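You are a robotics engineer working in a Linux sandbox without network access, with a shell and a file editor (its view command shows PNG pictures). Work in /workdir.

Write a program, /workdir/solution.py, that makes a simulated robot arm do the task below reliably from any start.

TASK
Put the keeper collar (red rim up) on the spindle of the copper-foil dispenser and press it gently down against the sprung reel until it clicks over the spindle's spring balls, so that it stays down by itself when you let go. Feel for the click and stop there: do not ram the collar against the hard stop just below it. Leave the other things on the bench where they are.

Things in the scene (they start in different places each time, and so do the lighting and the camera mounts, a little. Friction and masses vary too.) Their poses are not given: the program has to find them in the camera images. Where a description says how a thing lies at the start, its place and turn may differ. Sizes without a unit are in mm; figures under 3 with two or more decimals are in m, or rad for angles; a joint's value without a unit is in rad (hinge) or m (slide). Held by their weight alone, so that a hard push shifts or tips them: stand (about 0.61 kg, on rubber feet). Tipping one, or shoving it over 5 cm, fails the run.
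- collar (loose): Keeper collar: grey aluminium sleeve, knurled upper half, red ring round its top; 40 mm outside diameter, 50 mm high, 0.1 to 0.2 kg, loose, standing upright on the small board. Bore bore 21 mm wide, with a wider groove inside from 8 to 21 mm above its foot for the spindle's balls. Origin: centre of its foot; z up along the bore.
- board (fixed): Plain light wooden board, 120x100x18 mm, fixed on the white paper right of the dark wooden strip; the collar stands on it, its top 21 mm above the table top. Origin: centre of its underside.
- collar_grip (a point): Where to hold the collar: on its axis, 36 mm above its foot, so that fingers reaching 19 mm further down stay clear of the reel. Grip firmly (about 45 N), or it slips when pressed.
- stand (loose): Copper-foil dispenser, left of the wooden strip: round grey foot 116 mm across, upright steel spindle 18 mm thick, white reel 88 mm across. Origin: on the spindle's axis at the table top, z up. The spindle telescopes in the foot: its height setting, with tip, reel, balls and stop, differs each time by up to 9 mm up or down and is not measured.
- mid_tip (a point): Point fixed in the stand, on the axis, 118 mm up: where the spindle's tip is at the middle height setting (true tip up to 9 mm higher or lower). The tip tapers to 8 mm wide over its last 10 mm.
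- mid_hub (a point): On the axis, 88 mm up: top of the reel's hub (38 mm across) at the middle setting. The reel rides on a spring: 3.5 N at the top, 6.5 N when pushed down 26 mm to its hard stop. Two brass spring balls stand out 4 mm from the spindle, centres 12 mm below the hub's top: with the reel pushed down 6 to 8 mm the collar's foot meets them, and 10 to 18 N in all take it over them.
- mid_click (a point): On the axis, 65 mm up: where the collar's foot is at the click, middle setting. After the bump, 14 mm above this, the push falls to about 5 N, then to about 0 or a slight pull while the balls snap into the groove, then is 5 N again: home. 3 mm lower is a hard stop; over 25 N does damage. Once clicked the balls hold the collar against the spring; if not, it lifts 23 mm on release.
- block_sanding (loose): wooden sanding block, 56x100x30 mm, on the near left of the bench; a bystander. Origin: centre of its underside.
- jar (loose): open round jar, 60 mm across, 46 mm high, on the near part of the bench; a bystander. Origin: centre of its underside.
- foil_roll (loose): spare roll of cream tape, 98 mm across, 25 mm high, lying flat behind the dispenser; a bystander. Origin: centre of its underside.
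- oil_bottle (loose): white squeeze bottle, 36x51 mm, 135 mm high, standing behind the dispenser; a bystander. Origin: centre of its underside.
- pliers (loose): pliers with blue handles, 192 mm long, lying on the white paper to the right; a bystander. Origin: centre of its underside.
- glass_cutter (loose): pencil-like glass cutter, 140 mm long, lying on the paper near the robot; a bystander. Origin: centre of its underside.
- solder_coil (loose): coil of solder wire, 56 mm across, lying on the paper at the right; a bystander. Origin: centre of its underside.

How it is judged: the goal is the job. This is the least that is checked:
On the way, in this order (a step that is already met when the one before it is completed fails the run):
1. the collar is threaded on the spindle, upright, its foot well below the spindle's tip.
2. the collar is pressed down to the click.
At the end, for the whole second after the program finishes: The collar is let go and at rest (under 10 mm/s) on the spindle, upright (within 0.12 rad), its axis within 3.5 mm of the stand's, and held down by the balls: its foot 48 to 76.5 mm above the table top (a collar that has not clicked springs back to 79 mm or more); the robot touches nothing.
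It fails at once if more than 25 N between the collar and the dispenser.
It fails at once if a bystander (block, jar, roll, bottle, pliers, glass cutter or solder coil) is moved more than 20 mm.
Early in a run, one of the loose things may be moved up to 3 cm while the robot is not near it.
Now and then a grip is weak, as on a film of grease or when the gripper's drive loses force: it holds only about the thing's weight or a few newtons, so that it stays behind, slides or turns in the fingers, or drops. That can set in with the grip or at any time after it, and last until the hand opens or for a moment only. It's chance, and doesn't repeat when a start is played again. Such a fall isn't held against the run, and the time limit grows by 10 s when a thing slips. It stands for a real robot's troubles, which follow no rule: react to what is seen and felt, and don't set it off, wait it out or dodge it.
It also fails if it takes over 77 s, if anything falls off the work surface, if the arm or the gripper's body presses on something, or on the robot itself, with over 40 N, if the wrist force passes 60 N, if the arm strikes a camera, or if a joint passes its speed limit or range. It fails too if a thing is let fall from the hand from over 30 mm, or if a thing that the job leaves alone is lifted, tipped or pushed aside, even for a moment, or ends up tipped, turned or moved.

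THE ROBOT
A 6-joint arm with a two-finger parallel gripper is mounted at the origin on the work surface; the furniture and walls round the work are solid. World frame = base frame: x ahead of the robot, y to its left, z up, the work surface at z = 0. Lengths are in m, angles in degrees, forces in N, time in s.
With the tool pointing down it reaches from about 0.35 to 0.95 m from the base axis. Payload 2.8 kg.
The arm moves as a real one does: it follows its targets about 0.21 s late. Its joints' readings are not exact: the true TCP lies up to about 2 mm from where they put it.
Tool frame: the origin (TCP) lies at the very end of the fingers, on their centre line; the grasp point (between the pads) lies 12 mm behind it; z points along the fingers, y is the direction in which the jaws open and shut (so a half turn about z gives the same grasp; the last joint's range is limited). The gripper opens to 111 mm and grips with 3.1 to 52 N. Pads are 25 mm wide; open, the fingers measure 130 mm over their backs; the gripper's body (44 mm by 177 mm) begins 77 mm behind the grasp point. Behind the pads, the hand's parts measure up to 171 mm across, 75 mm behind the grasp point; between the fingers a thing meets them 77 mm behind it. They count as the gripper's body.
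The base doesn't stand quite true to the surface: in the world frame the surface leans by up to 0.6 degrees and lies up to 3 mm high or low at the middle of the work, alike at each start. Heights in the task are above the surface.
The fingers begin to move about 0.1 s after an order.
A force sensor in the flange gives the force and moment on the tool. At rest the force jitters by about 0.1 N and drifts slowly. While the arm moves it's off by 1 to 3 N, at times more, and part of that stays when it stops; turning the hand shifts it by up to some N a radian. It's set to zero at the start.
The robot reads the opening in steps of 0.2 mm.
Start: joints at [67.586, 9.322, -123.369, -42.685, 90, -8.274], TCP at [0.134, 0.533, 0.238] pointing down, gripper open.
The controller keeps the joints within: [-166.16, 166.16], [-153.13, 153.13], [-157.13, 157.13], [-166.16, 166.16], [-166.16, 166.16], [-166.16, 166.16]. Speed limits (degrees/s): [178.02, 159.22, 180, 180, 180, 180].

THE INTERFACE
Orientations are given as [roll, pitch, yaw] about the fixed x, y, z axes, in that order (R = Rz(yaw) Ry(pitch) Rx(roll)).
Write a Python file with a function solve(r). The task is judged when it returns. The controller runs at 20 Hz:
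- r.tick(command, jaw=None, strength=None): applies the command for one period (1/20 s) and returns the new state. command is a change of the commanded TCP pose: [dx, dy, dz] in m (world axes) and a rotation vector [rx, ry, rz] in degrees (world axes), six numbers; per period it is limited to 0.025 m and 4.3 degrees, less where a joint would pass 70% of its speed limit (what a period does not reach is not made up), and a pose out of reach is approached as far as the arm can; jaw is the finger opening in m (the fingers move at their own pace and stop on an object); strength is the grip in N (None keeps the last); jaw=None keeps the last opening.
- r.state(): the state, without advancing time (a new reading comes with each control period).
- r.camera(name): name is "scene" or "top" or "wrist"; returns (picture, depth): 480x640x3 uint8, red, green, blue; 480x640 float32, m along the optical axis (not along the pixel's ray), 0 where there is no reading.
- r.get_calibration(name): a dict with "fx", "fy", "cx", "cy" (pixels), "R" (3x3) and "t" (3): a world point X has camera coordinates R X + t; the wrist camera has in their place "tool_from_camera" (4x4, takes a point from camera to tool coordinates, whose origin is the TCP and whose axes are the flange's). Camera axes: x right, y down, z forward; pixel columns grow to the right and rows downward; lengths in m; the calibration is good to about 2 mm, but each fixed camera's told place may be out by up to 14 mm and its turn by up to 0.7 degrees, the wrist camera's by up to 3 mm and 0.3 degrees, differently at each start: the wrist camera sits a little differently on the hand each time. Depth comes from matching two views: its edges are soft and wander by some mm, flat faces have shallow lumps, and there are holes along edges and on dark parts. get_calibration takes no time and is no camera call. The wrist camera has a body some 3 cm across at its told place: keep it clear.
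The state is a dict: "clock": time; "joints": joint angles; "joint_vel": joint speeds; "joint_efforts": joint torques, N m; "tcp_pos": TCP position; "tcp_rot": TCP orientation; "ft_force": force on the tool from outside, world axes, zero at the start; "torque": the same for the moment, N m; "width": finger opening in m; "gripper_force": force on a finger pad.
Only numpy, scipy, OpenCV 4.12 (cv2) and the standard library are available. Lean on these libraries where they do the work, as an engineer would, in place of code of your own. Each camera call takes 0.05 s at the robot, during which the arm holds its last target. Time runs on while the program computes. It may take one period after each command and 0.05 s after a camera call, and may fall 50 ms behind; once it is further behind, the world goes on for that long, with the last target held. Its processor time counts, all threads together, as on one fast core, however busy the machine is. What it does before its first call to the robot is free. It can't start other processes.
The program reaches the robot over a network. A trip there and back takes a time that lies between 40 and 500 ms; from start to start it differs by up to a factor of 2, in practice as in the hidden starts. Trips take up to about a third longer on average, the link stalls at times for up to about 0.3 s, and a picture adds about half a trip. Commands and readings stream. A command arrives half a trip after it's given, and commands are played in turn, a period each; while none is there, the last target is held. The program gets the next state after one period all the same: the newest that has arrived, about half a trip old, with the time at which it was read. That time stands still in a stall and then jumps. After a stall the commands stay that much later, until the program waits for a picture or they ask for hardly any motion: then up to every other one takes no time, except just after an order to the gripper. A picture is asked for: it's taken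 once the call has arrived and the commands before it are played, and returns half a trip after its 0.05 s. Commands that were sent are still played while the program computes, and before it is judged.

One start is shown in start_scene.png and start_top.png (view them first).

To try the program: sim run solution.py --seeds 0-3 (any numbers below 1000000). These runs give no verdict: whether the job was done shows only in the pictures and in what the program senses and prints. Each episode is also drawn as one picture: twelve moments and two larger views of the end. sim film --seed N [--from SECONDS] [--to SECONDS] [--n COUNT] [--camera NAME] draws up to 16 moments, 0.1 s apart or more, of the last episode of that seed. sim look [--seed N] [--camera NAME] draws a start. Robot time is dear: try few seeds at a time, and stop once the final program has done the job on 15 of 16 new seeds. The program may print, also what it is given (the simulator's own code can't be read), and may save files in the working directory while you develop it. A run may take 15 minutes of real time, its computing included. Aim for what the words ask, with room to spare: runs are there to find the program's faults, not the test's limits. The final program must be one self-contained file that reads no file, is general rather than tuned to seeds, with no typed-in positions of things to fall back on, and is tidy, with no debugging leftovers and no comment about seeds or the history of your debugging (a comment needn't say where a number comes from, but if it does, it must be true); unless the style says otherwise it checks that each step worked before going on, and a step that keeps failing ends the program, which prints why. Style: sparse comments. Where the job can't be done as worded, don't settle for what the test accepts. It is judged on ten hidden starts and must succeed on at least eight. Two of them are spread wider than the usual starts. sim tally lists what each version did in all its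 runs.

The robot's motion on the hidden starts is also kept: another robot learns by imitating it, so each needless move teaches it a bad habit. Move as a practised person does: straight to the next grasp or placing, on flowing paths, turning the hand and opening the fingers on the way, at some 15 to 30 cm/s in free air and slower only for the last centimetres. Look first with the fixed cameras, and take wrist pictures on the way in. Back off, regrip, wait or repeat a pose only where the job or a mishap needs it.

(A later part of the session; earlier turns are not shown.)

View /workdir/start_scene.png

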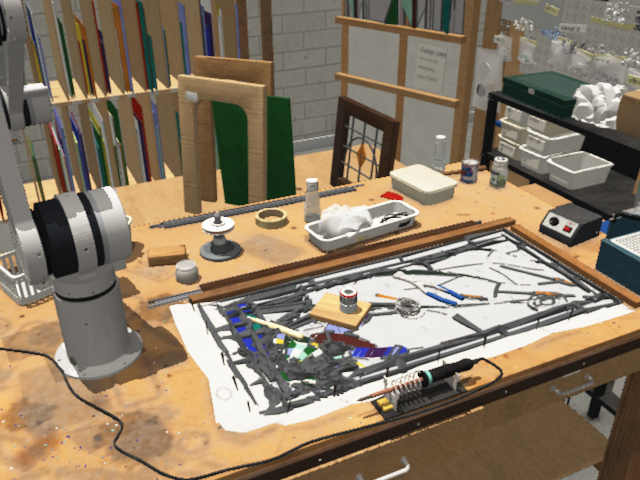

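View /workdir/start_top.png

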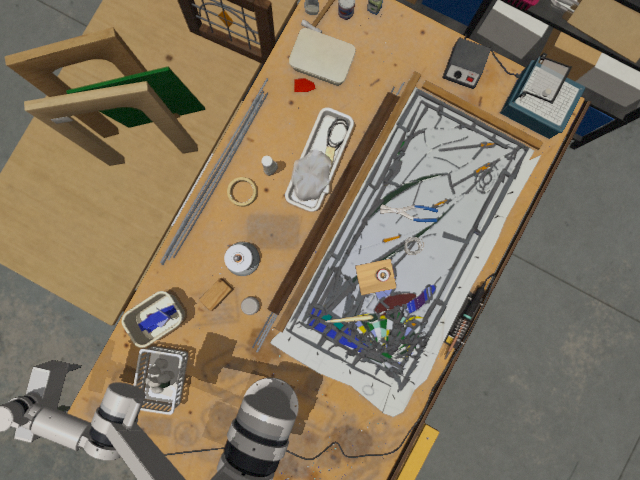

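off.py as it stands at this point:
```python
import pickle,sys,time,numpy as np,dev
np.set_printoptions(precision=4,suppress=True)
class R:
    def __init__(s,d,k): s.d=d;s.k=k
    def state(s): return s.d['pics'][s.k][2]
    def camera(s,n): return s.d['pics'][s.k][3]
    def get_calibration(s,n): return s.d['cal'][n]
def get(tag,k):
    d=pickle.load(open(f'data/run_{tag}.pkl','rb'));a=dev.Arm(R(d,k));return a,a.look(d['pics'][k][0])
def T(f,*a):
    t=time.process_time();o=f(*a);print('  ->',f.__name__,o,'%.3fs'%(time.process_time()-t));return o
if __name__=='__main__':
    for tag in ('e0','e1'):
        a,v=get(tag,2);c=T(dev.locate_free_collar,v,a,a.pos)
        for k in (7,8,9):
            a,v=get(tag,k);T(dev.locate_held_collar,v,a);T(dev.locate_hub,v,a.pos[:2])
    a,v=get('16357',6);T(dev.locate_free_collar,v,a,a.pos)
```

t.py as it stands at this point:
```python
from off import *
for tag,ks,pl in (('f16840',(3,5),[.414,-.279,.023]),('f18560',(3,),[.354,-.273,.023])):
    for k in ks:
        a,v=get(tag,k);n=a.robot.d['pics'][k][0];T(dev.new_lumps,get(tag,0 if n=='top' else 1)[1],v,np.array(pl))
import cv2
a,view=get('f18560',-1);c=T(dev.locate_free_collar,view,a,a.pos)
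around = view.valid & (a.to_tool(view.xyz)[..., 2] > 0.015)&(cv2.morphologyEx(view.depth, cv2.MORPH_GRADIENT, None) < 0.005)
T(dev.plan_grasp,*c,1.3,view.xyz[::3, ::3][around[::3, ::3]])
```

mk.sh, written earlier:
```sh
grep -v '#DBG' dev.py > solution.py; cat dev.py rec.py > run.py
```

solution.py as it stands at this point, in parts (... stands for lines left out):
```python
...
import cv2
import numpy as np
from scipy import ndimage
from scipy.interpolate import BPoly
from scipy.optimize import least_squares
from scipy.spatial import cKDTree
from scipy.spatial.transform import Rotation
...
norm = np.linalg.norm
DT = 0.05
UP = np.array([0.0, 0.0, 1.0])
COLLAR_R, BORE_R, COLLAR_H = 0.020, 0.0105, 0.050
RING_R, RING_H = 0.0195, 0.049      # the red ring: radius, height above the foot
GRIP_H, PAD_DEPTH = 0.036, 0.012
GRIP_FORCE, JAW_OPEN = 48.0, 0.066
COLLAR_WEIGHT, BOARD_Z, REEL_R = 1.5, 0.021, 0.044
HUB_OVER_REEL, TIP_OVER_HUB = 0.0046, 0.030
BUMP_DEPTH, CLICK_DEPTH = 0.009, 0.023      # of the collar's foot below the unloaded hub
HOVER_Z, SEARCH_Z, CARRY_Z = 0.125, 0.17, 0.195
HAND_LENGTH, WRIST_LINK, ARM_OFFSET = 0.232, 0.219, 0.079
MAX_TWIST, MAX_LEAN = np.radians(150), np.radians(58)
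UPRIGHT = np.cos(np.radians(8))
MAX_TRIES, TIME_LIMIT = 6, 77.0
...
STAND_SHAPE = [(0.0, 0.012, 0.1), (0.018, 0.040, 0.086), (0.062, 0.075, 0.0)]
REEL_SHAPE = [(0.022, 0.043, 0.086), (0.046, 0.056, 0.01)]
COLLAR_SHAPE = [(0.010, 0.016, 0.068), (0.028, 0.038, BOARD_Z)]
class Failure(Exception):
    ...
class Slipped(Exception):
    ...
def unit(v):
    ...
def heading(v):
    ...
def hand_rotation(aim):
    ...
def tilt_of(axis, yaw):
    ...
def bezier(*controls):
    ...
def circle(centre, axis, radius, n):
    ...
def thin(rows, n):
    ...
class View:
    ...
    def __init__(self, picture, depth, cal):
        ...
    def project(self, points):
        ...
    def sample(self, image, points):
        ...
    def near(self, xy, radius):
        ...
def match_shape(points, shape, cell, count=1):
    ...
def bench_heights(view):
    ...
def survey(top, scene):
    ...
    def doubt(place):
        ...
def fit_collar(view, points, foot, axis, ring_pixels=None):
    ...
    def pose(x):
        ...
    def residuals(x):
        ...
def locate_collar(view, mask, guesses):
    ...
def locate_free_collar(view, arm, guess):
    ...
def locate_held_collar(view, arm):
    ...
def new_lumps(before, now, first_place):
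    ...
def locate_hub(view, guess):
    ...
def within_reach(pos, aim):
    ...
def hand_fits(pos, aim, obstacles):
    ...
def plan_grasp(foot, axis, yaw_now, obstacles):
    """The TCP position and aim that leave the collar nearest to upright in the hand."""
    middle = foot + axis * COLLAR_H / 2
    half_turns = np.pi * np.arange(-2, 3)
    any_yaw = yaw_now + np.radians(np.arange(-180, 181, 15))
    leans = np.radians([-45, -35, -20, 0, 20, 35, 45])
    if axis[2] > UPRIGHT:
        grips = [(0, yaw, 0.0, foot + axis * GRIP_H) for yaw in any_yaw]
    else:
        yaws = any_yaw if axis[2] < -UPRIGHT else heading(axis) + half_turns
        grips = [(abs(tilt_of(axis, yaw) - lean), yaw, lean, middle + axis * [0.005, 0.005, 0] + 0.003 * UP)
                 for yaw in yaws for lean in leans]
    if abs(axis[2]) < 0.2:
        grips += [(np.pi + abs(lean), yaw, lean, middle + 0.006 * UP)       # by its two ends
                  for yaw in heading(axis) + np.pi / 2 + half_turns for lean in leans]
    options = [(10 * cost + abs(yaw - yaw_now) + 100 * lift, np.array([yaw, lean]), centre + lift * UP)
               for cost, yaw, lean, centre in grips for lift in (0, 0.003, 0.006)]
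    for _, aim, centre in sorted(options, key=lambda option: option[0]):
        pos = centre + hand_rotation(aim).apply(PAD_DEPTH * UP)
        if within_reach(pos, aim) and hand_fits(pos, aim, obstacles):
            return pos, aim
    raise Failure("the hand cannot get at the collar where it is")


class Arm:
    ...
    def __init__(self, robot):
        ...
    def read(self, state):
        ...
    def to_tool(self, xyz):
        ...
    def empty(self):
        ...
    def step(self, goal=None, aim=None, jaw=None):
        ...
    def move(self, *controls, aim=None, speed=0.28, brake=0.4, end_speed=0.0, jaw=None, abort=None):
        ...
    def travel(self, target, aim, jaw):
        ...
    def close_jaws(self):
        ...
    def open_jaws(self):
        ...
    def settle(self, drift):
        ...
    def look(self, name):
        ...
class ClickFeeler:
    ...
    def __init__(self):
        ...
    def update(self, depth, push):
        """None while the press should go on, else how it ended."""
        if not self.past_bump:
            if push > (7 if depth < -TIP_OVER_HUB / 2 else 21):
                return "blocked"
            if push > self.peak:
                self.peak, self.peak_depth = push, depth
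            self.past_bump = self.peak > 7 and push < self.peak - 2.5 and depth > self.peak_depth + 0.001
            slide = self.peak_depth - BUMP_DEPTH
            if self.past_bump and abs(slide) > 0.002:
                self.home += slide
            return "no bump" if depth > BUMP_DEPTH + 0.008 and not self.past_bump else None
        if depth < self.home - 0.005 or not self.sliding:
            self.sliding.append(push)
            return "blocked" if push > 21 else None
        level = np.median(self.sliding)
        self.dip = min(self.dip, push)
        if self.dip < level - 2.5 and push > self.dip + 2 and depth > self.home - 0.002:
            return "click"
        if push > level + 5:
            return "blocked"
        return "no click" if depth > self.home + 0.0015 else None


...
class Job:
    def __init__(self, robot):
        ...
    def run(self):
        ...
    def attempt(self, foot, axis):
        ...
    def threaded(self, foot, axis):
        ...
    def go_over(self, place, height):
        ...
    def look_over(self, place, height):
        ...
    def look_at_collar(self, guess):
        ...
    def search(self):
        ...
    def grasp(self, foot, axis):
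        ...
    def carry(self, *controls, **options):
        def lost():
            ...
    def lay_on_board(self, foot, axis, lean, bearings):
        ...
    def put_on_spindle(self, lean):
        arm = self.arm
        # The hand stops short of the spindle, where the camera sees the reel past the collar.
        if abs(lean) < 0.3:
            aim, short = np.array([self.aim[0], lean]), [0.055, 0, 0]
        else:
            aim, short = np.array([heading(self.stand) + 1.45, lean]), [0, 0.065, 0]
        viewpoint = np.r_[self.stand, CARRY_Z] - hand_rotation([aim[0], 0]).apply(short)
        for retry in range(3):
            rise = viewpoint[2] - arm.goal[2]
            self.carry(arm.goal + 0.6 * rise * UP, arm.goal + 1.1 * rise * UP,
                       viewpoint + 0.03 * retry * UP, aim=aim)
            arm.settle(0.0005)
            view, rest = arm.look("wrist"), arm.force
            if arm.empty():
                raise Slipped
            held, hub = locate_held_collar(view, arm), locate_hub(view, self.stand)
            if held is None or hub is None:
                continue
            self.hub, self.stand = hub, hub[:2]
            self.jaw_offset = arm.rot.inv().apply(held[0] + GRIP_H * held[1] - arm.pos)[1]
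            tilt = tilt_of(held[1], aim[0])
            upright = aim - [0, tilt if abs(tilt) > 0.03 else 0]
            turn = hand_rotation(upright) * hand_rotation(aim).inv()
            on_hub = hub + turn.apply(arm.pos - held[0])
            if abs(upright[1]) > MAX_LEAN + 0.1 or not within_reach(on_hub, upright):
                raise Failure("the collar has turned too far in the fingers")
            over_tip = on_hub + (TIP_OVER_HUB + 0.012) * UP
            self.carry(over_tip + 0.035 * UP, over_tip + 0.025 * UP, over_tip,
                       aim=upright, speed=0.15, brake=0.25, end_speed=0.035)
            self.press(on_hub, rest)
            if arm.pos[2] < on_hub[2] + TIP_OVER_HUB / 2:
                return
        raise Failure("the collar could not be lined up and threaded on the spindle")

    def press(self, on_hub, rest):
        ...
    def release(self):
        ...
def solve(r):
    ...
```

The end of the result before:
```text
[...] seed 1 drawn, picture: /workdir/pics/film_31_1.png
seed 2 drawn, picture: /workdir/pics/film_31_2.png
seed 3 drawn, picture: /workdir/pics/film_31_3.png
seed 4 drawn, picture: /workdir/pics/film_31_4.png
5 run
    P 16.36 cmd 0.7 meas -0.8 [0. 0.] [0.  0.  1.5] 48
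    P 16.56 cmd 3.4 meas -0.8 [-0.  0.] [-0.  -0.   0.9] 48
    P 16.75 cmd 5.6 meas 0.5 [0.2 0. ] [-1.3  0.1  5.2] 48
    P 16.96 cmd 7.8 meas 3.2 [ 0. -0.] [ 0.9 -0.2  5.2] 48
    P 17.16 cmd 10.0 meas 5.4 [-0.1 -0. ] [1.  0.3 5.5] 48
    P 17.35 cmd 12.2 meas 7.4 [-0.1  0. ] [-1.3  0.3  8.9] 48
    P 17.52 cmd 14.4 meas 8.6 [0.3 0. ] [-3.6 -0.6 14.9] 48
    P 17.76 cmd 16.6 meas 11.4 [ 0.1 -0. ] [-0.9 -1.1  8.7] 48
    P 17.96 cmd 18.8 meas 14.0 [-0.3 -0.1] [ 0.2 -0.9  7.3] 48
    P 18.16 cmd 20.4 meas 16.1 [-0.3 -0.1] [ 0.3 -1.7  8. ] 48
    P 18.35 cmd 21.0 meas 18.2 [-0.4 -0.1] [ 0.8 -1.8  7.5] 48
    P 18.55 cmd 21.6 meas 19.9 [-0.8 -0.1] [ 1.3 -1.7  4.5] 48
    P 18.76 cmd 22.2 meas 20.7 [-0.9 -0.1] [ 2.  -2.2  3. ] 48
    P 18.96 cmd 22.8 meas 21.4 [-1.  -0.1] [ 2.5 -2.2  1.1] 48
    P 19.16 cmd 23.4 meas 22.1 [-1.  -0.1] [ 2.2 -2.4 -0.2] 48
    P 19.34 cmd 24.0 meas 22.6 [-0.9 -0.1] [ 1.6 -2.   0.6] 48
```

```bash
cd /workdir; for t in 16357 18560 16885; do cp data/run_$t.pkl data/run_g$t.pkl; done; cat > t.py <<'E'
from off import *
import cv2
L=[get('g18560',-1)[1].picture,get('g16357',-3)[1].picture,get('g16357',-2)[1].picture,get('g16885',-2)[1].picture]
cv2.imwrite('a.png',np.vstack([np.hstack(L[:2]),np.hstack(L[2:])])[...,::-1])
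a,view=get('g18560',-1);foot,axis=dev.locate_free_collar(view,a,a.pos)
around = view.valid & (a.to_tool(view.xyz)[..., 2] > 0.015)&(cv2.morphologyEx(view.depth, cv2.MORPH_GRADIENT, None) < 0.005)
ob=view.xyz[::3, ::3][around[::3, ::3]]
for k in range(-3,1):
    yaw=dev.heading(axis)+k*np.pi/2
    print(round(np.degrees(yaw)),[(l,int(dev.within_reach(p,(yaw,np.radians(l)))),int(dev.hand_fits(p,(yaw,np.radians(l)),ob))) for l in(-45,-35,-20,0,20,35,45) for p in [foot+axis*.025+.009*dev.UP+dev.hand_rotation((yaw,np.radians(l))).apply(.012*dev.UP)]])
E
python3 t.py
```

View /workdir/a.png

View /workdir/pics/film_31_2.png

```text
collar [ 0.2635 -0.2665  0.0244] [-0.3886  0.9213 -0.0178] 0.98 [225, 0] 2369
-157 [(-45, 1, 0), (-35, 1, 0), (-20, 0, 0), (0, 0, 0), (20, 0, 0), (35, 0, 0), (45, 0, 0)]
-67 [(-45, 0, 0), (-35, 0, 0), (-20, 0, 0), (0, 0, 1), (20, 1, 1), (35, 1, 0), (45, 1, 0)]
23 [(-45, 0, 0), (-35, 0, 0), (-20, 0, 0), (0, 0, 0), (20, 0, 0), (35, 1, 0), (45, 1, 0)]
113 [(-45, 0, 0), (-35, 0, 0), (-20, 0, 1), (0, 0, 1), (20, 0, 0), (35, 0, 0), (45, 0, 0)]
```

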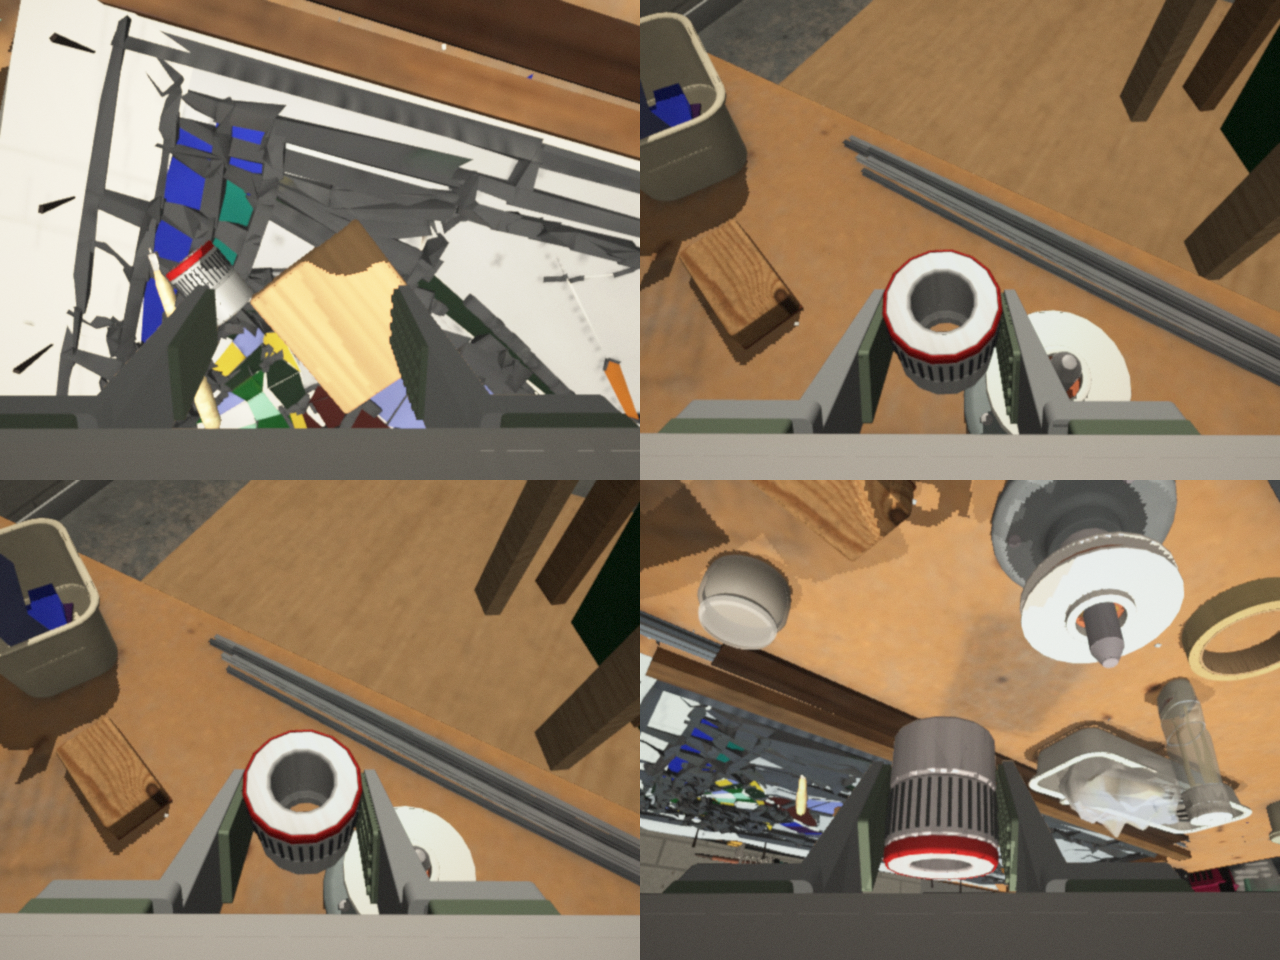

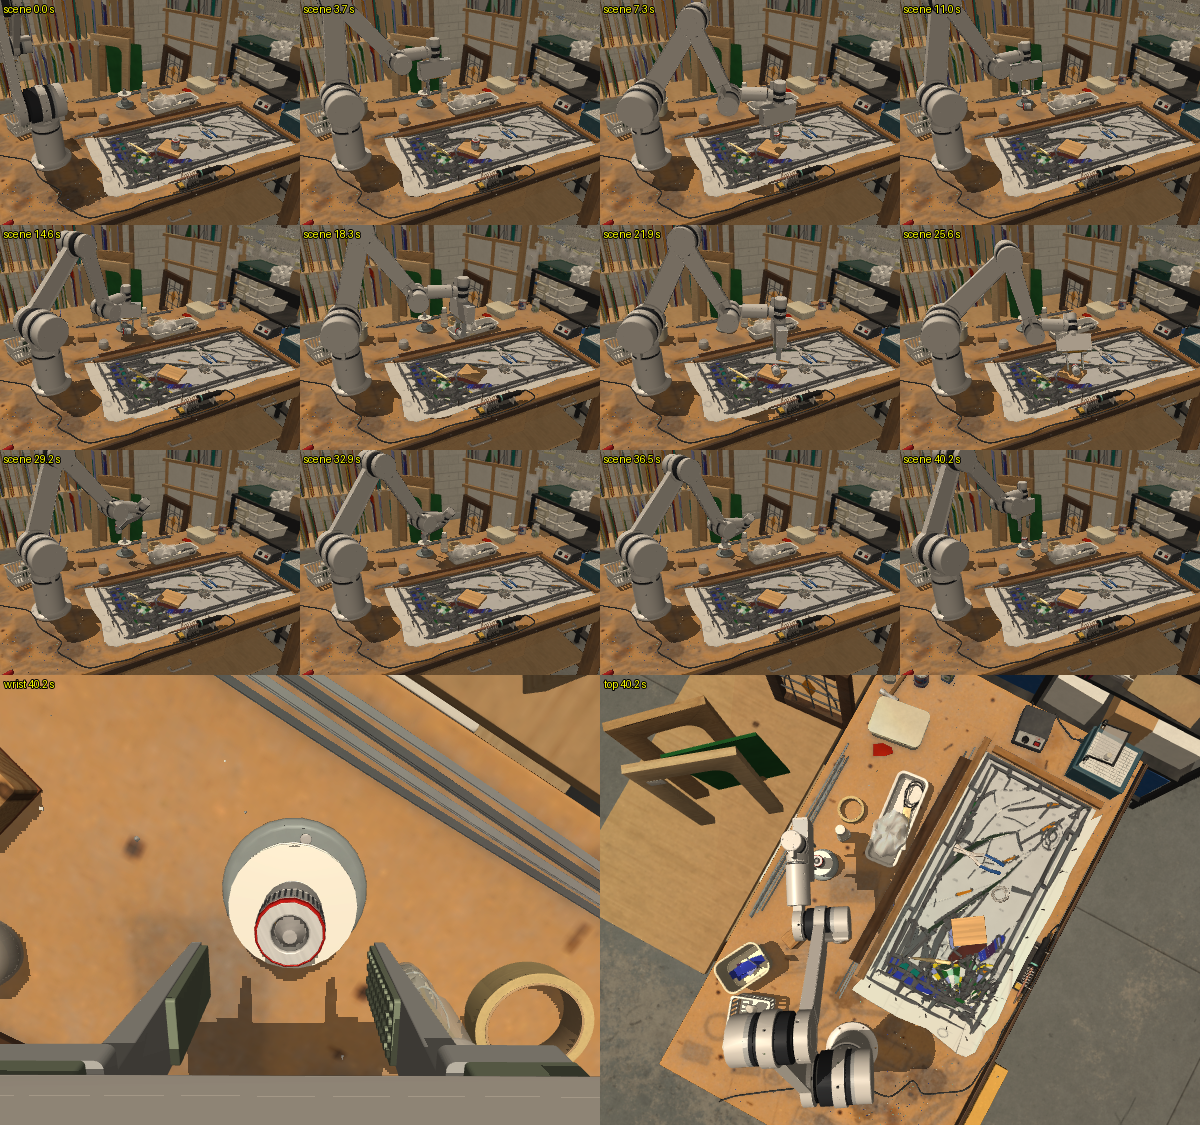

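```bash
cd /workdir; python3 - <<'E'
s=open('dev.py').read()
def sub(a,b,new):
    global s
    i=s.index(a);j=s.index(b,i);s=s[:i]+new+s[j:]
def rep(a,b):
    global s
    assert s.count(a)==1,a;s=s.replace(a,b)
rep("np.radians([-45, -35, -20, 0, 20, 35, 45])","np.radians(np.arange(-45, 46, 9))")
sub("        if abs(lean) < 0.3:","        for retry",'''        aim = np.array([self.aim[0] if abs(lean) < 0.3 else heading(self.stand) + 1.45, lean])
        short = np.interp(lean, [-0.8, 0, 0.8], [0.16, 0.055, 0.0])
        viewpoint = np.r_[self.stand, CARRY_Z] - hand_rotation([aim[0], 0]).apply([short, 0, 0])
''')
sub("            slide = self.peak_depth","            return \"no bump\"",'''            if self.past_bump:      # a bump out of place means that the collar has slid in the fingers
                slide = self.peak_depth - BUMP_DEPTH
                self.home += slide - np.clip(slide, -0.001, 0.001)
''')
open('dev.py','w').write(s)
E
sh mk.sh; cat solution.py | sed -n 1,330p
```

```bash
cd /workdir; sleep 1; sed -n '330,$p' solution.py
```

```text
"""Put the keeper collar on the dispenser's spindle and press it down to the click."""
import cv2
import numpy as np
from scipy import ndimage
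from scipy.interpolate import BPoly
from scipy.optimize import least_squares
from scipy.spatial import cKDTree
from scipy.spatial.transform import Rotation

cv2.setNumThreads(1)
norm = np.linalg.norm

DT = 0.05
UP = np.array([0.0, 0.0, 1.0])

COLLAR_R, BORE_R, COLLAR_H = 0.020, 0.0105, 0.050
RING_R, RING_H = 0.0195, 0.049      # the red ring: radius, height above the foot
GRIP_H, PAD_DEPTH = 0.036, 0.012
GRIP_FORCE, JAW_OPEN = 48.0, 0.066
COLLAR_WEIGHT, BOARD_Z, REEL_R = 1.5, 0.021, 0.044
HUB_OVER_REEL, TIP_OVER_HUB = 0.0046, 0.030
BUMP_DEPTH, CLICK_DEPTH = 0.009, 0.023      # of the collar's foot below the unloaded hub

HOVER_Z, SEARCH_Z, CARRY_Z = 0.125, 0.17, 0.195
HAND_LENGTH, WRIST_LINK, ARM_OFFSET = 0.232, 0.219, 0.079
MAX_TWIST, MAX_LEAN = np.radians(150), np.radians(58)
UPRIGHT = np.cos(np.radians(8))
MAX_TRIES, TIME_LIMIT = 6, 77.0

# Height profiles about an upright axis: (inner radius, outer radius, height).
STAND_SHAPE = [(0.0, 0.012, 0.1), (0.018, 0.040, 0.086), (0.062, 0.075, 0.0)]
REEL_SHAPE = [(0.022, 0.043, 0.086), (0.046, 0.056, 0.01)]
COLLAR_SHAPE = [(0.010, 0.016, 0.068), (0.028, 0.038, BOARD_Z)]


class Failure(Exception):
    """The job cannot be finished."""


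class Slipped(Exception):
    """The collar is no longer between the fingers."""


def unit(v):
    return v / norm(v)


def heading(v):
    return np.arctan2(v[1], v[0])


def hand_rotation(aim):
    """aim is (yaw, lean): the hand points down, leaning about its level jaw axis."""
    return Rotation.from_euler("xyz", [np.pi, aim[1], aim[0]])


def tilt_of(axis, yaw):
    return np.arctan2(axis[0] * np.cos(yaw) + axis[1] * np.sin(yaw), axis[2])


def bezier(*controls):
    return BPoly(np.array(controls)[:, None], [0, 1])(np.linspace(0, 1, 200))


def circle(centre, axis, radius, n):
    u = unit(np.cross(axis, [0.6, 0.7, 0.4]))
    angle = np.linspace(0, 2 * np.pi, n, endpoint=False)[:, None]
    return centre + radius * (np.cos(angle) * u + np.sin(angle) * np.cross(axis, u))


def thin(rows, n):
    return rows[::max(1, len(rows) // n)]


# ---------------------------------------------------------------- seeing

class View:
    """A colour and depth picture, placed in the world."""

    def __init__(self, picture, depth, cal):
        self.picture, self.depth = picture, depth
        self.R, self.t = np.asarray(cal["R"]), np.asarray(cal["t"])
        self.f, self.c = np.array([cal["fx"], cal["fy"]]), np.array([cal["cx"], cal["cy"]])
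        self.eye = -self.t @ self.R
        v, u = np.indices(depth.shape, dtype=np.float32)
        local = np.dstack([(u - cal["cx"]) / cal["fx"] * depth,
                           (v - cal["cy"]) / cal["fy"] * depth, depth])
        self.xyz = cv2.transform(local, np.c_[self.R.T, self.eye])
        self.valid = depth > 0
        red, green, blue = cv2.split(picture.astype(np.float32))
        self.red = (red > 1.3 * np.maximum(green, blue) + 8) & (green - blue < 0.25 * (red - green))

    def project(self, points):
        local = points @ self.R.T + self.t
        return local[..., :2] / local[..., 2:] * self.f + self.c

    def sample(self, image, points):
        uv = self.project(points).astype(np.float32)
        values = cv2.remap(image, uv.reshape(1, -1, 2), None, cv2.INTER_LINEAR)
        return values.reshape(uv.shape[:-1] + image.shape[2:])

    def near(self, xy, radius):
        return self.valid & (np.hypot(self.xyz[..., 0] - float(xy[0]),
                                      self.xyz[..., 1] - float(xy[1])) < radius)


def match_shape(points, shape, cell, count=1):
    """The places (misfit, xy) where the points best follow a height profile."""
    origin = points[:, :2].min(0) - 0.05
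    ij = np.round((points[:, :2] - origin) / cell).astype(int)
    height = np.full(ij.max(0) + int(0.05 / cell), -1, np.float32)
    np.maximum.at(height, tuple(ij.T), np.maximum(points[:, 2], 0).astype(np.float32))
    height = np.where(height < 0, cv2.dilate(height, None), height)
    k = int(shape[-1][1] / cell)
    radius = np.hypot(*np.mgrid[-k:k + 1, -k:k + 1]) * cell
    misfit = 0
    for inner, outer, level in shape:
        band = ((radius >= inner) & (radius <= outer)).astype(np.float32)
        error = np.where(height < 0, 0.03, np.minimum(abs(height - level), 0.05))
        misfit += cv2.filter2D(error.astype(np.float32), -1, band / band.sum()) / len(shape)
    places = []
    for _ in range(count):
        least, _, (j, i), _ = cv2.minMaxLoc(misfit)
        places.append((least, origin + cell * np.array([i, j])))
        cv2.circle(misfit, (j, i), k, 1.0, -1)
    return places


def bench_heights(view):
    """Heights above the bench as this camera sees it, and which pixels are within reach."""
    reach = view.near((0, 0), 0.95) & ~view.near((0, 0), 0.22) & (view.xyz[..., 2] > -0.05)
    low = thin(view.xyz[reach & (view.xyz[..., 2] < 0.04)], 4000)
    basis, keep = np.c_[low[:, :2], np.ones(len(low))], slice(None)
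    for tolerance in (0.015, 0.008, 0.005, 0.004, 0.004):
        plane = np.linalg.lstsq(basis[keep], low[keep, 2], rcond=None)[0]
        error = low[:, 2] - basis @ plane
        keep = (error < tolerance) & (error > -2 * tolerance)
    return view.xyz[..., 2] - view.xyz[..., :2] @ plane[:2] - plane[2], reach


def survey(top, scene):
    """Rough places (xy) of the collar and the stand, from the fixed cameras."""
    height, reach = bench_heights(top)
    points = np.c_[top.xyz[reach][:, :2], height[reach]]
    (misfit, stand), = match_shape(points, STAND_SHAPE, 0.003)
    if misfit > 0.014:
        raise Failure("the dispenser is not in sight")
    reds = scene.xyz[scene.red & scene.valid]

    def doubt(place):
        has_ring = np.sum(norm(reds - np.r_[place[1], COLLAR_SHAPE[0][2]], axis=1) < 0.05) >= 4
        return place[0] + (0 if has_ring else 0.005)

    collar = min(match_shape(points, COLLAR_SHAPE, 0.003, 5), key=doubt)
    if doubt(collar) > 0.017:
        raise Failure("the collar is not in sight")
    return collar[1], stand


def fit_collar(view, points, foot, axis, ring_pixels=None):
    """Fit the sleeve to depth points and its ring to red pixels: foot, axis, share explained."""
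    sideways = circle(0, axis, 1 / COLLAR_H, 4)[:2]
    middle = foot + axis * COLLAR_H / 2

    def pose(x):
        a = unit(axis + x[3:] @ sideways)
        return middle + x[:3] - a * COLLAR_H / 2, a

    def residuals(x):
        p, a = pose(x)
        along = (points - p) @ a
        radial = norm(points - p - along[:, None] * a, axis=1)
        wall = abs(radial - (COLLAR_R + BORE_R) / 2) - (COLLAR_R - BORE_R) / 2
        end = abs(along - COLLAR_H / 2) - COLLAR_H / 2
        gap = np.hypot(wall.clip(0), end.clip(0)) + np.maximum(wall, end).clip(None, 0)
        if ring_pixels is None:
            return gap
        ring = view.project(circle(p + a * RING_H, a, RING_R, 120))
        i = cKDTree(ring).query(ring_pixels)[1]
        tangent, off = ring[(i + 1) % len(ring)] - ring[i - 1], ring_pixels - ring[i]
        pixels = (tangent[:, 0] * off[:, 1] - tangent[:, 1] * off[:, 0]) / norm(tangent, axis=1)
        return np.r_[gap, pixels * norm(middle - view.eye) / view.f[0]]

    fit = least_squares(residuals, np.zeros(5), loss="cauchy", f_scale=0.001, x_scale=0.005,
                        ftol=1e-4, max_nfev=25)
    return *pose(fit.x), np.mean(abs(fit.fun[:len(points)]) < 0.002)


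def locate_collar(view, mask, guesses):
    """The collar's (foot, axis) among the masked pixels, or None."""
    if mask.sum() < 500:
        return None
    points = thin(view.xyz[mask], 500).astype(float)
    best = None, None, 0.0
    for guess in guesses:
        best = max(best, fit_collar(view, points, *guess), key=lambda fit: fit[2])
        if best[2] > 0.85:
            break
    foot, axis, share = best
    if share < 0.55:
        return None
    reds = np.argwhere(view.red)[:, ::-1].astype(float)
    on_collar = cv2.erode(mask.astype(np.uint8), None)[view.red] > 0
    margin = 0.003 * view.f[0] / norm(foot - view.eye)
    ends = []
    for p, a in ((foot, axis), (foot + axis * COLLAR_H, -axis)):
        ring = cKDTree(view.project(circle(p + a * RING_H, a, RING_R, 120)))
        ends.append((p, a, ring.query(reds, distance_upper_bound=margin)[0] < margin))
    foot, axis, on_ring = max(ends, key=lambda end: np.sum(end[2] & on_collar))
    if np.sum(on_ring & on_collar) < 20:
        foot, axis, _ = min(ends, key=lambda end: end[1][2])
        standing_on_ring = share > 0.8 and axis[2] < -0.9
        return (foot, axis) if standing_on_ring else None
    return fit_collar(view, points, foot, axis, thin(reds[on_ring], 400))[:2]


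def locate_free_collar(view, arm, guess):
    """The collar among the small things that stand out from their support."""
    hand = view.valid & (arm.to_tool(view.xyz)[..., 2] < 0.006)
    hidden = ~view.valid | (cv2.dilate(hand.astype(np.uint8), None, iterations=4) > 0)
    height = np.where(hidden, np.float32(1), view.xyz[..., 2])
    scale = view.f[0] / np.percentile(view.depth[~hidden], 10)
    support = cv2.morphologyEx(height, cv2.MORPH_OPEN, np.ones((int(0.048 * scale) | 1,) * 2, np.uint8))
    blobs, _ = ndimage.label(ndimage.binary_opening(~hidden & (height - support > 0.024), iterations=2))
    areas = np.bincount(blobs.ravel(), (view.depth.ravel() / view.f[0]) ** 2)
    masks = [blobs == i for i in np.flatnonzero((areas > 0.0006) & (areas < 0.004))]
    for mask in sorted(masks, key=lambda m: norm(view.xyz[m].mean(0)[:2] - guess[:2]))[:3]:
        crown = np.r_[view.xyz[mask].mean(0)[:2], np.percentile(height[mask], 85)]
        lying = [(crown - COLLAR_R * UP - a * COLLAR_H / 2, a) for a in circle(0, UP, 1, 8)[:4]]
        collar = locate_collar(view, mask, [(crown - COLLAR_H * UP, UP), *lying])
        if collar:
            return collar
    return None


def locate_held_collar(view, arm):
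    local = arm.to_tool(view.xyz)
    mask = view.valid & np.all(abs(local) < np.float32([0.05, 0.015, 0.055]), axis=2)
    if not mask.any():
        return None
    points = view.xyz[mask]
    crown = np.median(points[points[:, 2] > np.percentile(points[:, 2], 90) - 0.003], axis=0)
    axes = [arm.rot.apply(Rotation.from_euler("y", t).apply(arm.rot.inv().apply(UP))) for t in (0, 0.5, -0.5)]
    return locate_collar(view, mask, [(crown - COLLAR_H * a, a) for a in axes])


def new_lumps(before, now, first_place):
    """(has red, xy) of each collar-sized thing that is new, or is where the collar first stood."""
    height, reach = bench_heights(now)
    robot = cv2.dilate((now.valid & (height > 0.12)).astype(np.uint8), None, iterations=4) > 0
    risen = (before.depth - now.depth > 0.02) & (height > 0.015)
    stayed = now.near(first_place, 0.06) & (height > first_place[2] + 0.02)
    blobs, _ = ndimage.label(ndimage.binary_opening(reach & ~robot & (risen | stayed)))
    areas = np.bincount(blobs.ravel(), (now.depth.ravel() / now.f[0]) ** 2)
    reddish = ndimage.binary_dilation(now.red, iterations=2)
    return [(reddish[blobs == i].any(), np.median(now.xyz[blobs == i], axis=0)[:2])
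            for i in np.flatnonzero((areas > 0.0004) & (areas < 0.0035))]


def locate_hub(view, guess):
    """The centre of the hub's top, from the reel's height and rim, or None."""
    points = view.xyz[view.near(guess, 0.14) & (view.xyz[..., 2] < 0.135)]
    if len(points) < 1000:
        return None
    (misfit, xy), = match_shape(points, REEL_SHAPE, 0.0015)
    face = points[(abs(norm(points[:, :2] - xy, axis=1) - 0.031) < 0.007) & (points[:, 2] > 0.04)]
    if misfit > 0.027 or len(face) < 500:
        return None
    centre = np.r_[xy, np.median(face[:, 2])]
    spokes = circle(0, UP, 1, 120)
    picture = cv2.GaussianBlur(view.picture.astype(np.float32), (0, 0), 0.8)
    for span in (0.005, 0.002):
        radii = REEL_R + np.arange(-span, span, 0.0002)
        probes = centre + spokes[:, None] * radii[:, None]
        contrast = norm(np.gradient(np.log(view.sample(picture, probes) + 10), axis=1), axis=2)
        unhidden = view.sample(view.xyz[..., 2] * view.valid, probes).max(1) < centre[2] + 0.01
        rim = probes[np.arange(len(spokes)), contrast.argmax(1), :2][unhidden]
        if len(rim) < 40:
            return None
        fit = least_squares(lambda x: norm(rim - x, axis=1) - REEL_R, centre[:2],
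                            loss="cauchy", f_scale=span / 8)
        centre[:2] = fit.x
    if np.sum(abs(fit.fun) < 0.0007) < max(40, 0.55 * len(rim)):
        return None
    return centre + HUB_OVER_REEL * UP


# ---------------------------------------------------------------- moving

def within_reach(pos, aim):
    """Whether the wrist stays in its range, and clear of the bench and the robot's base."""
    back = -hand_rotation(aim).apply(UP)
    wrist = pos + HAND_LENGTH * back
    swing = heading(wrist) - np.arcsin(min(1, ARM_OFFSET / norm(wrist[:2])))
    outward, lean = np.array([np.cos(swing), np.sin(swing), 0]), tilt_of(back, swing)
    knuckle = wrist - WRIST_LINK * (np.cos(lean) * outward - np.sin(lean) * UP)
    return abs(swing - aim[0]) < MAX_TWIST and knuckle[2] > 0.14 and 0.17 < knuckle @ outward < 0.74


def hand_fits(pos, aim, obstacles):
    x, y, z = ((obstacles - pos) @ hand_rotation(aim).as_matrix()).T
    beside = abs(y) - JAW_OPEN / 2
    fingers = (abs(x) < 0.015) & (z < 0.003) & (beside > -0.007) & (beside < 0.013 - 0.25 * z)
    body = (abs(x) < 0.028) & (abs(y) < 0.095) & (z < -0.082)
    camera = (abs(x - 0.05) < 0.05) & (abs(y) < 0.03) & (z < -0.135)
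    return np.sum(fingers | body | camera) < 4


def plan_grasp(foot, axis, yaw_now, obstacles):
    """The TCP position and aim that leave the collar nearest to upright in the hand."""
    middle = foot + axis * COLLAR_H / 2
    half_turns = np.pi * np.arange(-2, 3)
    any_yaw = yaw_now + np.radians(np.arange(-180, 181, 15))
    leans = np.radians(np.arange(-45, 46, 9))
    if axis[2] > UPRIGHT:
        grips = [(0, yaw, 0.0, foot + axis * GRIP_H) for yaw in any_yaw]
    else:
        yaws = any_yaw if axis[2] < -UPRIGHT else heading(axis) + half_turns
        grips = [(abs(tilt_of(axis, yaw) - lean), yaw, lean, middle + axis * [0.005, 0.005, 0] + 0.003 * UP)
                 for yaw in yaws for lean in leans]
    if abs(axis[2]) < 0.2:
        grips += [(np.pi + abs(lean), yaw, lean, middle + 0.006 * UP)       # by its two ends
                  for yaw in heading(axis) + np.pi / 2 + half_turns for lean in leans]
    options = [(10 * cost + abs(yaw - yaw_now) + 100 * lift, np.array([yaw, lean]), centre + lift * UP)
               for cost, yaw, lean, centre in grips for lift in (0, 0.003, 0.006)]
    for _, aim, centre in sorted(options, key=lambda option: option[0]):
        pos = centre + hand_rotation(aim).apply(PAD_DEPTH * UP)
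        if within_reach(pos, aim) and hand_fits(pos, aim, obstacles):
            return pos, aim
    raise Failure("the hand cannot get at the collar where it is")
```

```text
    raise Failure("the hand cannot get at the collar where it is")


class Arm:
    """Streams targets to the robot and keeps its latest readings."""

    def __init__(self, robot):
        self.robot = robot
        self.clock, self.pace = None, 0.0
        self.read(robot.state())
        self.goal, self.aim = self.pos, np.array([self.rot.as_euler("xyz")[2], 0.0])

    def read(self, state):
        self.stale = state["clock"] == self.clock
        self.clock, self.width, self.squeeze = state["clock"], state["width"], state["gripper_force"]
        self.pos, self.force = np.array(state["tcp_pos"]), np.array(state["ft_force"])
        self.rot = Rotation.from_euler("xyz", state["tcp_rot"], degrees=True)

    def to_tool(self, xyz):
        R = self.rot.as_matrix().T
        return cv2.transform(xyz, np.c_[R, -R @ self.pos])

    def empty(self):
        return self.width < 2 * COLLAR_R - 0.005

    def step(self, goal=None, aim=None, jaw=None):
        goal = self.goal if goal is None else goal
        aim = self.aim if aim is None else aim
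        turn = hand_rotation(aim) * hand_rotation(self.aim).inv()
        command = np.r_[goal - self.goal, turn.as_rotvec(degrees=True)]
        self.goal, self.aim = goal, aim
        self.read(self.robot.tick(command, jaw=jaw, strength=None if jaw is None else GRIP_FORCE))

    def move(self, *controls, aim=None, speed=0.28, brake=0.4, end_speed=0.0, jaw=None, abort=None):
        """Follow a Bezier curve, turning on the way. False if abort() cut it short."""
        curve = bezier(self.goal, *controls)
        arc = np.r_[0, np.cumsum(norm(np.diff(curve, axis=0), axis=1))]
        first_aim = self.aim
        turn = np.zeros(2) if aim is None else aim - first_aim
        length = max(arc[-1], norm(turn) * speed / 0.9, 1e-6)
        done, pace, aborted = 0.0, self.pace, False
        while done < length and not (aborted and pace == 0):
            aborted = aborted or bool(abort and abort())
            pace = max(pace - 1.2 * DT, 0) if aborted else min(pace + 0.7 * DT, speed)
            pace = min(pace, np.sqrt(end_speed**2 + 2 * brake * (length - done)))
            done = min(done + pace * DT, length)
            part = done / length
            goal = np.array([np.interp(part * arc[-1], arc, c) for c in curve.T])
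            self.step(goal, first_aim + turn * part**2 * (3 - 2 * part), jaw)
            jaw = None
        self.pace = 0.0 if aborted else end_speed
        return not aborted

    def travel(self, target, aim, jaw):
        """Come down on target from above, bowing round the robot's base only as far as needed."""
        if self.goal[2] < HOVER_Z:
            self.move(np.r_[self.goal[:2], target[2]], jaw=jaw)
        height = max(target[2], min(0.2, target[2] + norm((target - self.goal)[:2])))
        above = np.r_[target[:2], height]
        middle = np.r_[(self.goal[:2] + target[:2]) / 2, max(self.goal[2], height)]
        nearest = min(0.46, norm(self.goal[:2]), norm(target[:2])) - 0.01
        for bow in np.arange(0, 0.6, 0.03):
            via = middle + bow * np.r_[unit(middle[:2]), 0]
            if norm(bezier(self.goal, via, above, target)[:, :2], axis=1).min() > nearest:
                break
        self.move(via, above, target, aim=aim, jaw=jaw)

    def close_jaws(self):
        """True once the fingers press firmly, False if they meet nothing or stop without force."""
        self.step(jaw=0.0)
        still = 0
        for _ in range(40):
            before = self.width
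            self.step()
            still += not self.stale and before == self.width < COLLAR_H + 0.003
            if self.empty() or still > 3:
                break
            if self.squeeze > GRIP_FORCE / 2:
                return True
        return False

    def open_jaws(self):
        free = self.width + 0.002
        for tick in range(40):
            self.step(jaw=None if tick else JAW_OPEN)
            if self.width > free:
                return
        raise Failure("the fingers do not open")

    def settle(self, drift):
        """Wait until the arm has caught up and moves less than drift in a period."""
        for _ in range(30):
            before, then = self.pos, self.clock
            self.step()
            if norm(self.pos - before) < drift * (self.clock - then) / DT and norm(self.pos - self.goal) < 0.005:
                return

    def look(self, name):
        picture, depth = self.robot.camera(name)
        self.read(self.robot.state())
        cal = self.robot.get_calibration(name)
        if name == "wrist":
            mount = np.array(cal["tool_from_camera"])
            R = (self.rot.as_matrix() @ mount[:3, :3]).T
            cal = dict(cal, R=R, t=-R @ (self.pos + self.rot.apply(mount[:3, 3])))
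        return View(picture, depth, cal)


# ---------------------------------------------------------------- feeling

class ClickFeeler:
    """Follows the push against depth: the spring, the bump, the dip, and the spring again."""

    def __init__(self):
        self.home = CLICK_DEPTH
        self.peak, self.peak_depth = 0.0, 0.0
        self.past_bump = False
        self.sliding, self.dip = [], np.inf

    def update(self, depth, push):
        """None while the press should go on, else how it ended."""
        if not self.past_bump:
            if push > (7 if depth < -TIP_OVER_HUB / 2 else 21):
                return "blocked"
            if push > self.peak:
                self.peak, self.peak_depth = push, depth
            self.past_bump = self.peak > 7 and push < self.peak - 2.5 and depth > self.peak_depth + 0.001
            if self.past_bump:      # a bump out of place means that the collar has slid in the fingers
                slide = self.peak_depth - BUMP_DEPTH
                self.home += slide - np.clip(slide, -0.001, 0.001)
            return "no bump" if depth > BUMP_DEPTH + 0.008 and not self.past_bump else None
        if depth < self.home - 0.005 or not self.sliding:
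            self.sliding.append(push)
            return "blocked" if push > 21 else None
        level = np.median(self.sliding)
        self.dip = min(self.dip, push)
        if self.dip < level - 2.5 and push > self.dip + 2 and depth > self.home - 0.002:
            return "click"
        if push > level + 5:
            return "blocked"
        return "no click" if depth > self.home + 0.0015 else None


# ---------------------------------------------------------------- the job

class Job:
    def __init__(self, robot):
        self.arm = Arm(robot)
        self.first_views = {name: self.arm.look(name) for name in ("top", "scene")}
        self.last_place, self.stand = survey(**self.first_views)
        self.board = np.r_[self.last_place, BOARD_Z]
        yaw = min(heading(self.stand - self.last_place), heading(self.last_place) + MAX_TWIST - 0.3)
        self.aim = np.array([yaw, 0.0])
        self.hub = self.view = None
        self.jaw_offset = 0.0       # of the jaws' centre along their axis, as the wrist camera sees it

    def run(self):
        collar = self.look_over(self.last_place, HOVER_Z) or self.search()
        self.board = collar[0]
        for _ in range(MAX_TRIES):
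            if self.arm.clock > TIME_LIMIT - 7:
                raise Failure("no time is left for another try")
            try:
                collar = self.attempt(*collar) or self.search()
            except Slipped:
                print("The collar slipped out of the fingers.")
                collar = self.search()
            if self.threaded(*collar) and self.hub[2] - collar[0][2] > CLICK_DEPTH - 0.004:
                return
        raise Failure(f"the collar is not down after {MAX_TRIES} tries")

    def attempt(self, foot, axis):
        """Take the collar, get it as far as one grip allows, and see where it then is."""
        arm = self.arm
        self.grasp(foot, axis)
        tilt = 0.0 if axis[2] > UPRIGHT else tilt_of(axis, arm.aim[0])
        if self.threaded(foot, axis):
            self.press(arm.pos + (self.hub[2] - foot[2]) * UP, arm.force - COLLAR_WEIGHT * UP)
        elif arm.width > COLLAR_H - 0.004:
            self.lay_on_board(foot, axis, arm.aim[1], (0, np.pi))
        elif abs(arm.aim[1] - tilt) > MAX_LEAN:
            self.lay_on_board(foot, axis, arm.aim[1] + np.sign(tilt) * np.pi / 2 - tilt, (-np.pi / 2, np.pi / 2))
        else:
            self.put_on_spindle(arm.aim[1] - tilt)
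        return self.release()

    def threaded(self, foot, axis):
        return self.hub is not None and axis[2] > UPRIGHT and norm((foot - self.hub)[:2]) < 0.01

    def go_over(self, place, height):
        xy = unit(place[:2]) * np.clip(norm(place[:2]), 0.4, 0.9)
        self.arm.travel(np.r_[xy, height], self.aim, JAW_OPEN)

    def look_over(self, place, height):
        self.go_over(place, height)
        return self.look_at_collar(place)

    def look_at_collar(self, guess):
        """The collar's pose or None. A fallen one must be seen at rest, with what is round it."""
        arm, seen = self.arm, None
        for _ in range(12):
            arm.settle(0.002)
            self.view = arm.look("wrist")
            collar = locate_free_collar(self.view, arm, guess)
            if collar is None:
                return None
            foot, axis = collar
            if seen is not None and norm(foot - seen) < 0.002:
                return collar
            if norm((foot - arm.pos)[:2]) > 0.09 and norm(foot[:2] - guess[:2]) > 0.03:
                guess = foot
                self.go_over(foot, SEARCH_Z)
            elif axis[2] > UPRIGHT:
                return collar
            seen = foot
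        raise Failure("the collar keeps rolling")

    def search(self):
        """Find a collar that is not where it was expected."""
        tried = []
        if norm(self.last_place - self.stand) < 0.03:
            collar = self.look_over(self.stand, SEARCH_Z)
            if collar:
                return collar
        for _ in range(4):
            lumps = [lump for name, before in self.first_views.items()
                     for lump in new_lumps(before, self.arm.look(name), self.board)]
            lumps.sort(key=lambda lump: (norm(lump[1] - self.stand) < 0.075, not lump[0],
                                         norm(lump[1] - self.last_place)))
            places = [xy for _, xy in lumps] + [self.last_place, self.board[:2]]
            places = [xy for xy in places if all(norm(xy - old) > 0.05 for old in tried)]
            if not places:
                break
            tried.append(places[0])
            collar = self.look_over(places[0], SEARCH_Z)
            if collar:
                return collar
        raise Failure("the collar cannot be found")

    def grasp(self, foot, axis):
        arm, view = self.arm, self.view
        around = view.valid & (arm.to_tool(view.xyz)[..., 2] > 0.015)
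        around &= cv2.morphologyEx(view.depth, cv2.MORPH_GRADIENT, None) < 0.005
        pos, aim = plan_grasp(foot, axis, arm.aim[0], view.xyz[::3, ::3][around[::3, ::3]])
        pos = pos - arm.rot.apply([0, self.jaw_offset, 0])
        back = -hand_rotation(aim).apply(UP)
        if norm(aim - arm.aim) < 0.1:
            drop = arm.goal[2] - pos[2]
            arm.move(pos + 0.8 * drop * UP, pos + 0.6 * drop * UP, pos, aim=aim, speed=0.16, brake=0.25)
        else:
            arm.move(pos + 0.09 * back + 0.03 * UP, pos + 0.06 * back, aim=aim, speed=0.16, end_speed=0.06)
            rest = arm.force
            if not arm.move(pos, speed=0.06, brake=0.04, abort=lambda: norm(arm.force - rest) > 8):
                arm.move(arm.pos + 0.003 * back)
        self.last_place = foot[:2]
        for _ in range(3):
            if arm.close_jaws():
                return
            if arm.empty():
                raise Slipped
            print("The grip is weak: taking hold again.")
            arm.open_jaws()
        raise Failure("the gripper does not grip firmly")

    def carry(self, *controls, **options):
        def lost():
            if not self.arm.empty():
                self.last_place = self.arm.pos[:2]
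            return self.arm.empty()

        if not self.arm.move(*controls, abort=lost, **options):
            raise Slipped

    def lay_on_board(self, foot, axis, lean, bearings):
        """Lay a fallen collar across the arm's reach, where a leaning hand can right it."""
        arm = self.arm
        yaws = heading(self.board) + np.array(bearings)
        aims = [np.array([yaw, lean]) for yaw in sorted(yaws, key=lambda yaw: abs(yaw - arm.aim[0]))]
        for aim in aims:
            turn = hand_rotation(aim) * hand_rotation(arm.aim).inv()
            end = self.board + COLLAR_R * UP + turn.apply(arm.pos - foot - axis * COLLAR_H / 2)
            if within_reach(end, aim):
                lift = min(0.05 + norm(end - arm.goal), 0.22) * UP
                self.carry(arm.goal + lift, end + lift, end, aim=aim, speed=0.2, brake=0.12)
                arm.settle(0.001)
                return
        self.release()
        raise Failure("the fallen collar cannot be turned red rim up")

    def put_on_spindle(self, lean):
        arm = self.arm
        # The hand stops short of the spindle, where the camera sees the reel past the collar.
        aim = np.array([self.aim[0] if abs(lean) < 0.3 else heading(self.stand) + 1.45, lean])
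        short = np.interp(lean, [-0.8, 0, 0.8], [0.16, 0.055, 0.0])
        viewpoint = np.r_[self.stand, CARRY_Z] - hand_rotation([aim[0], 0]).apply([short, 0, 0])
        for retry in range(3):
            rise = viewpoint[2] - arm.goal[2]
            self.carry(arm.goal + 0.6 * rise * UP, arm.goal + 1.1 * rise * UP,
                       viewpoint + 0.03 * retry * UP, aim=aim)
            arm.settle(0.0005)
            view, rest = arm.look("wrist"), arm.force
            if arm.empty():
                raise Slipped
            held, hub = locate_held_collar(view, arm), locate_hub(view, self.stand)
            if held is None or hub is None:
                continue
            self.hub, self.stand = hub, hub[:2]
            self.jaw_offset = arm.rot.inv().apply(held[0] + GRIP_H * held[1] - arm.pos)[1]
            tilt = tilt_of(held[1], aim[0])
            upright = aim - [0, tilt if abs(tilt) > 0.03 else 0]
            turn = hand_rotation(upright) * hand_rotation(aim).inv()
            on_hub = hub + turn.apply(arm.pos - held[0])
            if abs(upright[1]) > MAX_LEAN + 0.1 or not within_reach(on_hub, upright):
                raise Failure("the collar has turned too far in the fingers")
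            over_tip = on_hub + (TIP_OVER_HUB + 0.012) * UP
            self.carry(over_tip + 0.035 * UP, over_tip + 0.025 * UP, over_tip,
                       aim=upright, speed=0.15, brake=0.25, end_speed=0.035)
            self.press(on_hub, rest)
            if arm.pos[2] < on_hub[2] + TIP_OVER_HUB / 2:
                return
        raise Failure("the collar could not be lined up and threaded on the spindle")

    def press(self, on_hub, rest):
        """Go straight down until the click. on_hub is the TCP when the collar meets the hub."""
        arm, feeler = self.arm, ClickFeeler()
        unloaded, outcome, arm.pace = [rest], None, 0.0
        for _ in range(round(12 / DT)):
            if arm.stale:
                arm.step()
                continue
            if arm.empty():
                raise Slipped
            depth, ordered = on_hub[2] - arm.pos[2], on_hub[2] - arm.goal[2]
            if depth < -0.022:
                unloaded.append(arm.force)
            load = arm.force - np.median(unloaded, axis=0)
            outcome = feeler.update(depth, load[2])
            if outcome or ordered > feeler.home + 0.006:
                break
            speed = np.interp(ordered, [-0.008, 0.003], [0.035, 0.011])
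            speed = min(speed, np.interp(ordered - feeler.home, [-0.009, -0.0025], [0.035, 0.003]))
            # Steer to the axis while free, and yield to the spindle when it pushes sideways.
            shift = 2.5e-5 * (load[:2] - load[:2].clip(-1, 1)).clip(-4, 4)
            if -TIP_OVER_HUB < depth < 0 and norm(load[:2]) < 2:
                shift += 0.06 * (on_hub - arm.pos)[:2]
            arm.step(arm.goal + np.r_[shift, -speed * DT])
        if outcome != "click":
            print(f"The press ended without a click: {outcome or 'no headway'}.")
            arm.step(np.r_[arm.goal[:2], arm.pos[2]])

    def release(self):
        """Let go, draw back, and look at the collar."""
        arm = self.arm
        arm.open_jaws()
        start, back = arm.goal, -hand_rotation(arm.aim).apply(UP)
        self.last_place = start[:2]
        clear = np.r_[start[:2], max(start[2] + 0.085, HOVER_Z)]
        if abs(arm.aim[1]) > 0.1:
            arm.move(start + 0.02 * back + 0.03 * UP, speed=0.15, end_speed=0.08)
        arm.move(clear, aim=np.array([arm.aim[0], 0.0]), speed=0.2)
        return self.look_at_collar(start)


def solve(r):
    try:
        Job(r).run()
        print("The collar is on the spindle and stays down.")
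    except Failure as reason:
        print(f"Stopped: {reason}.")
```

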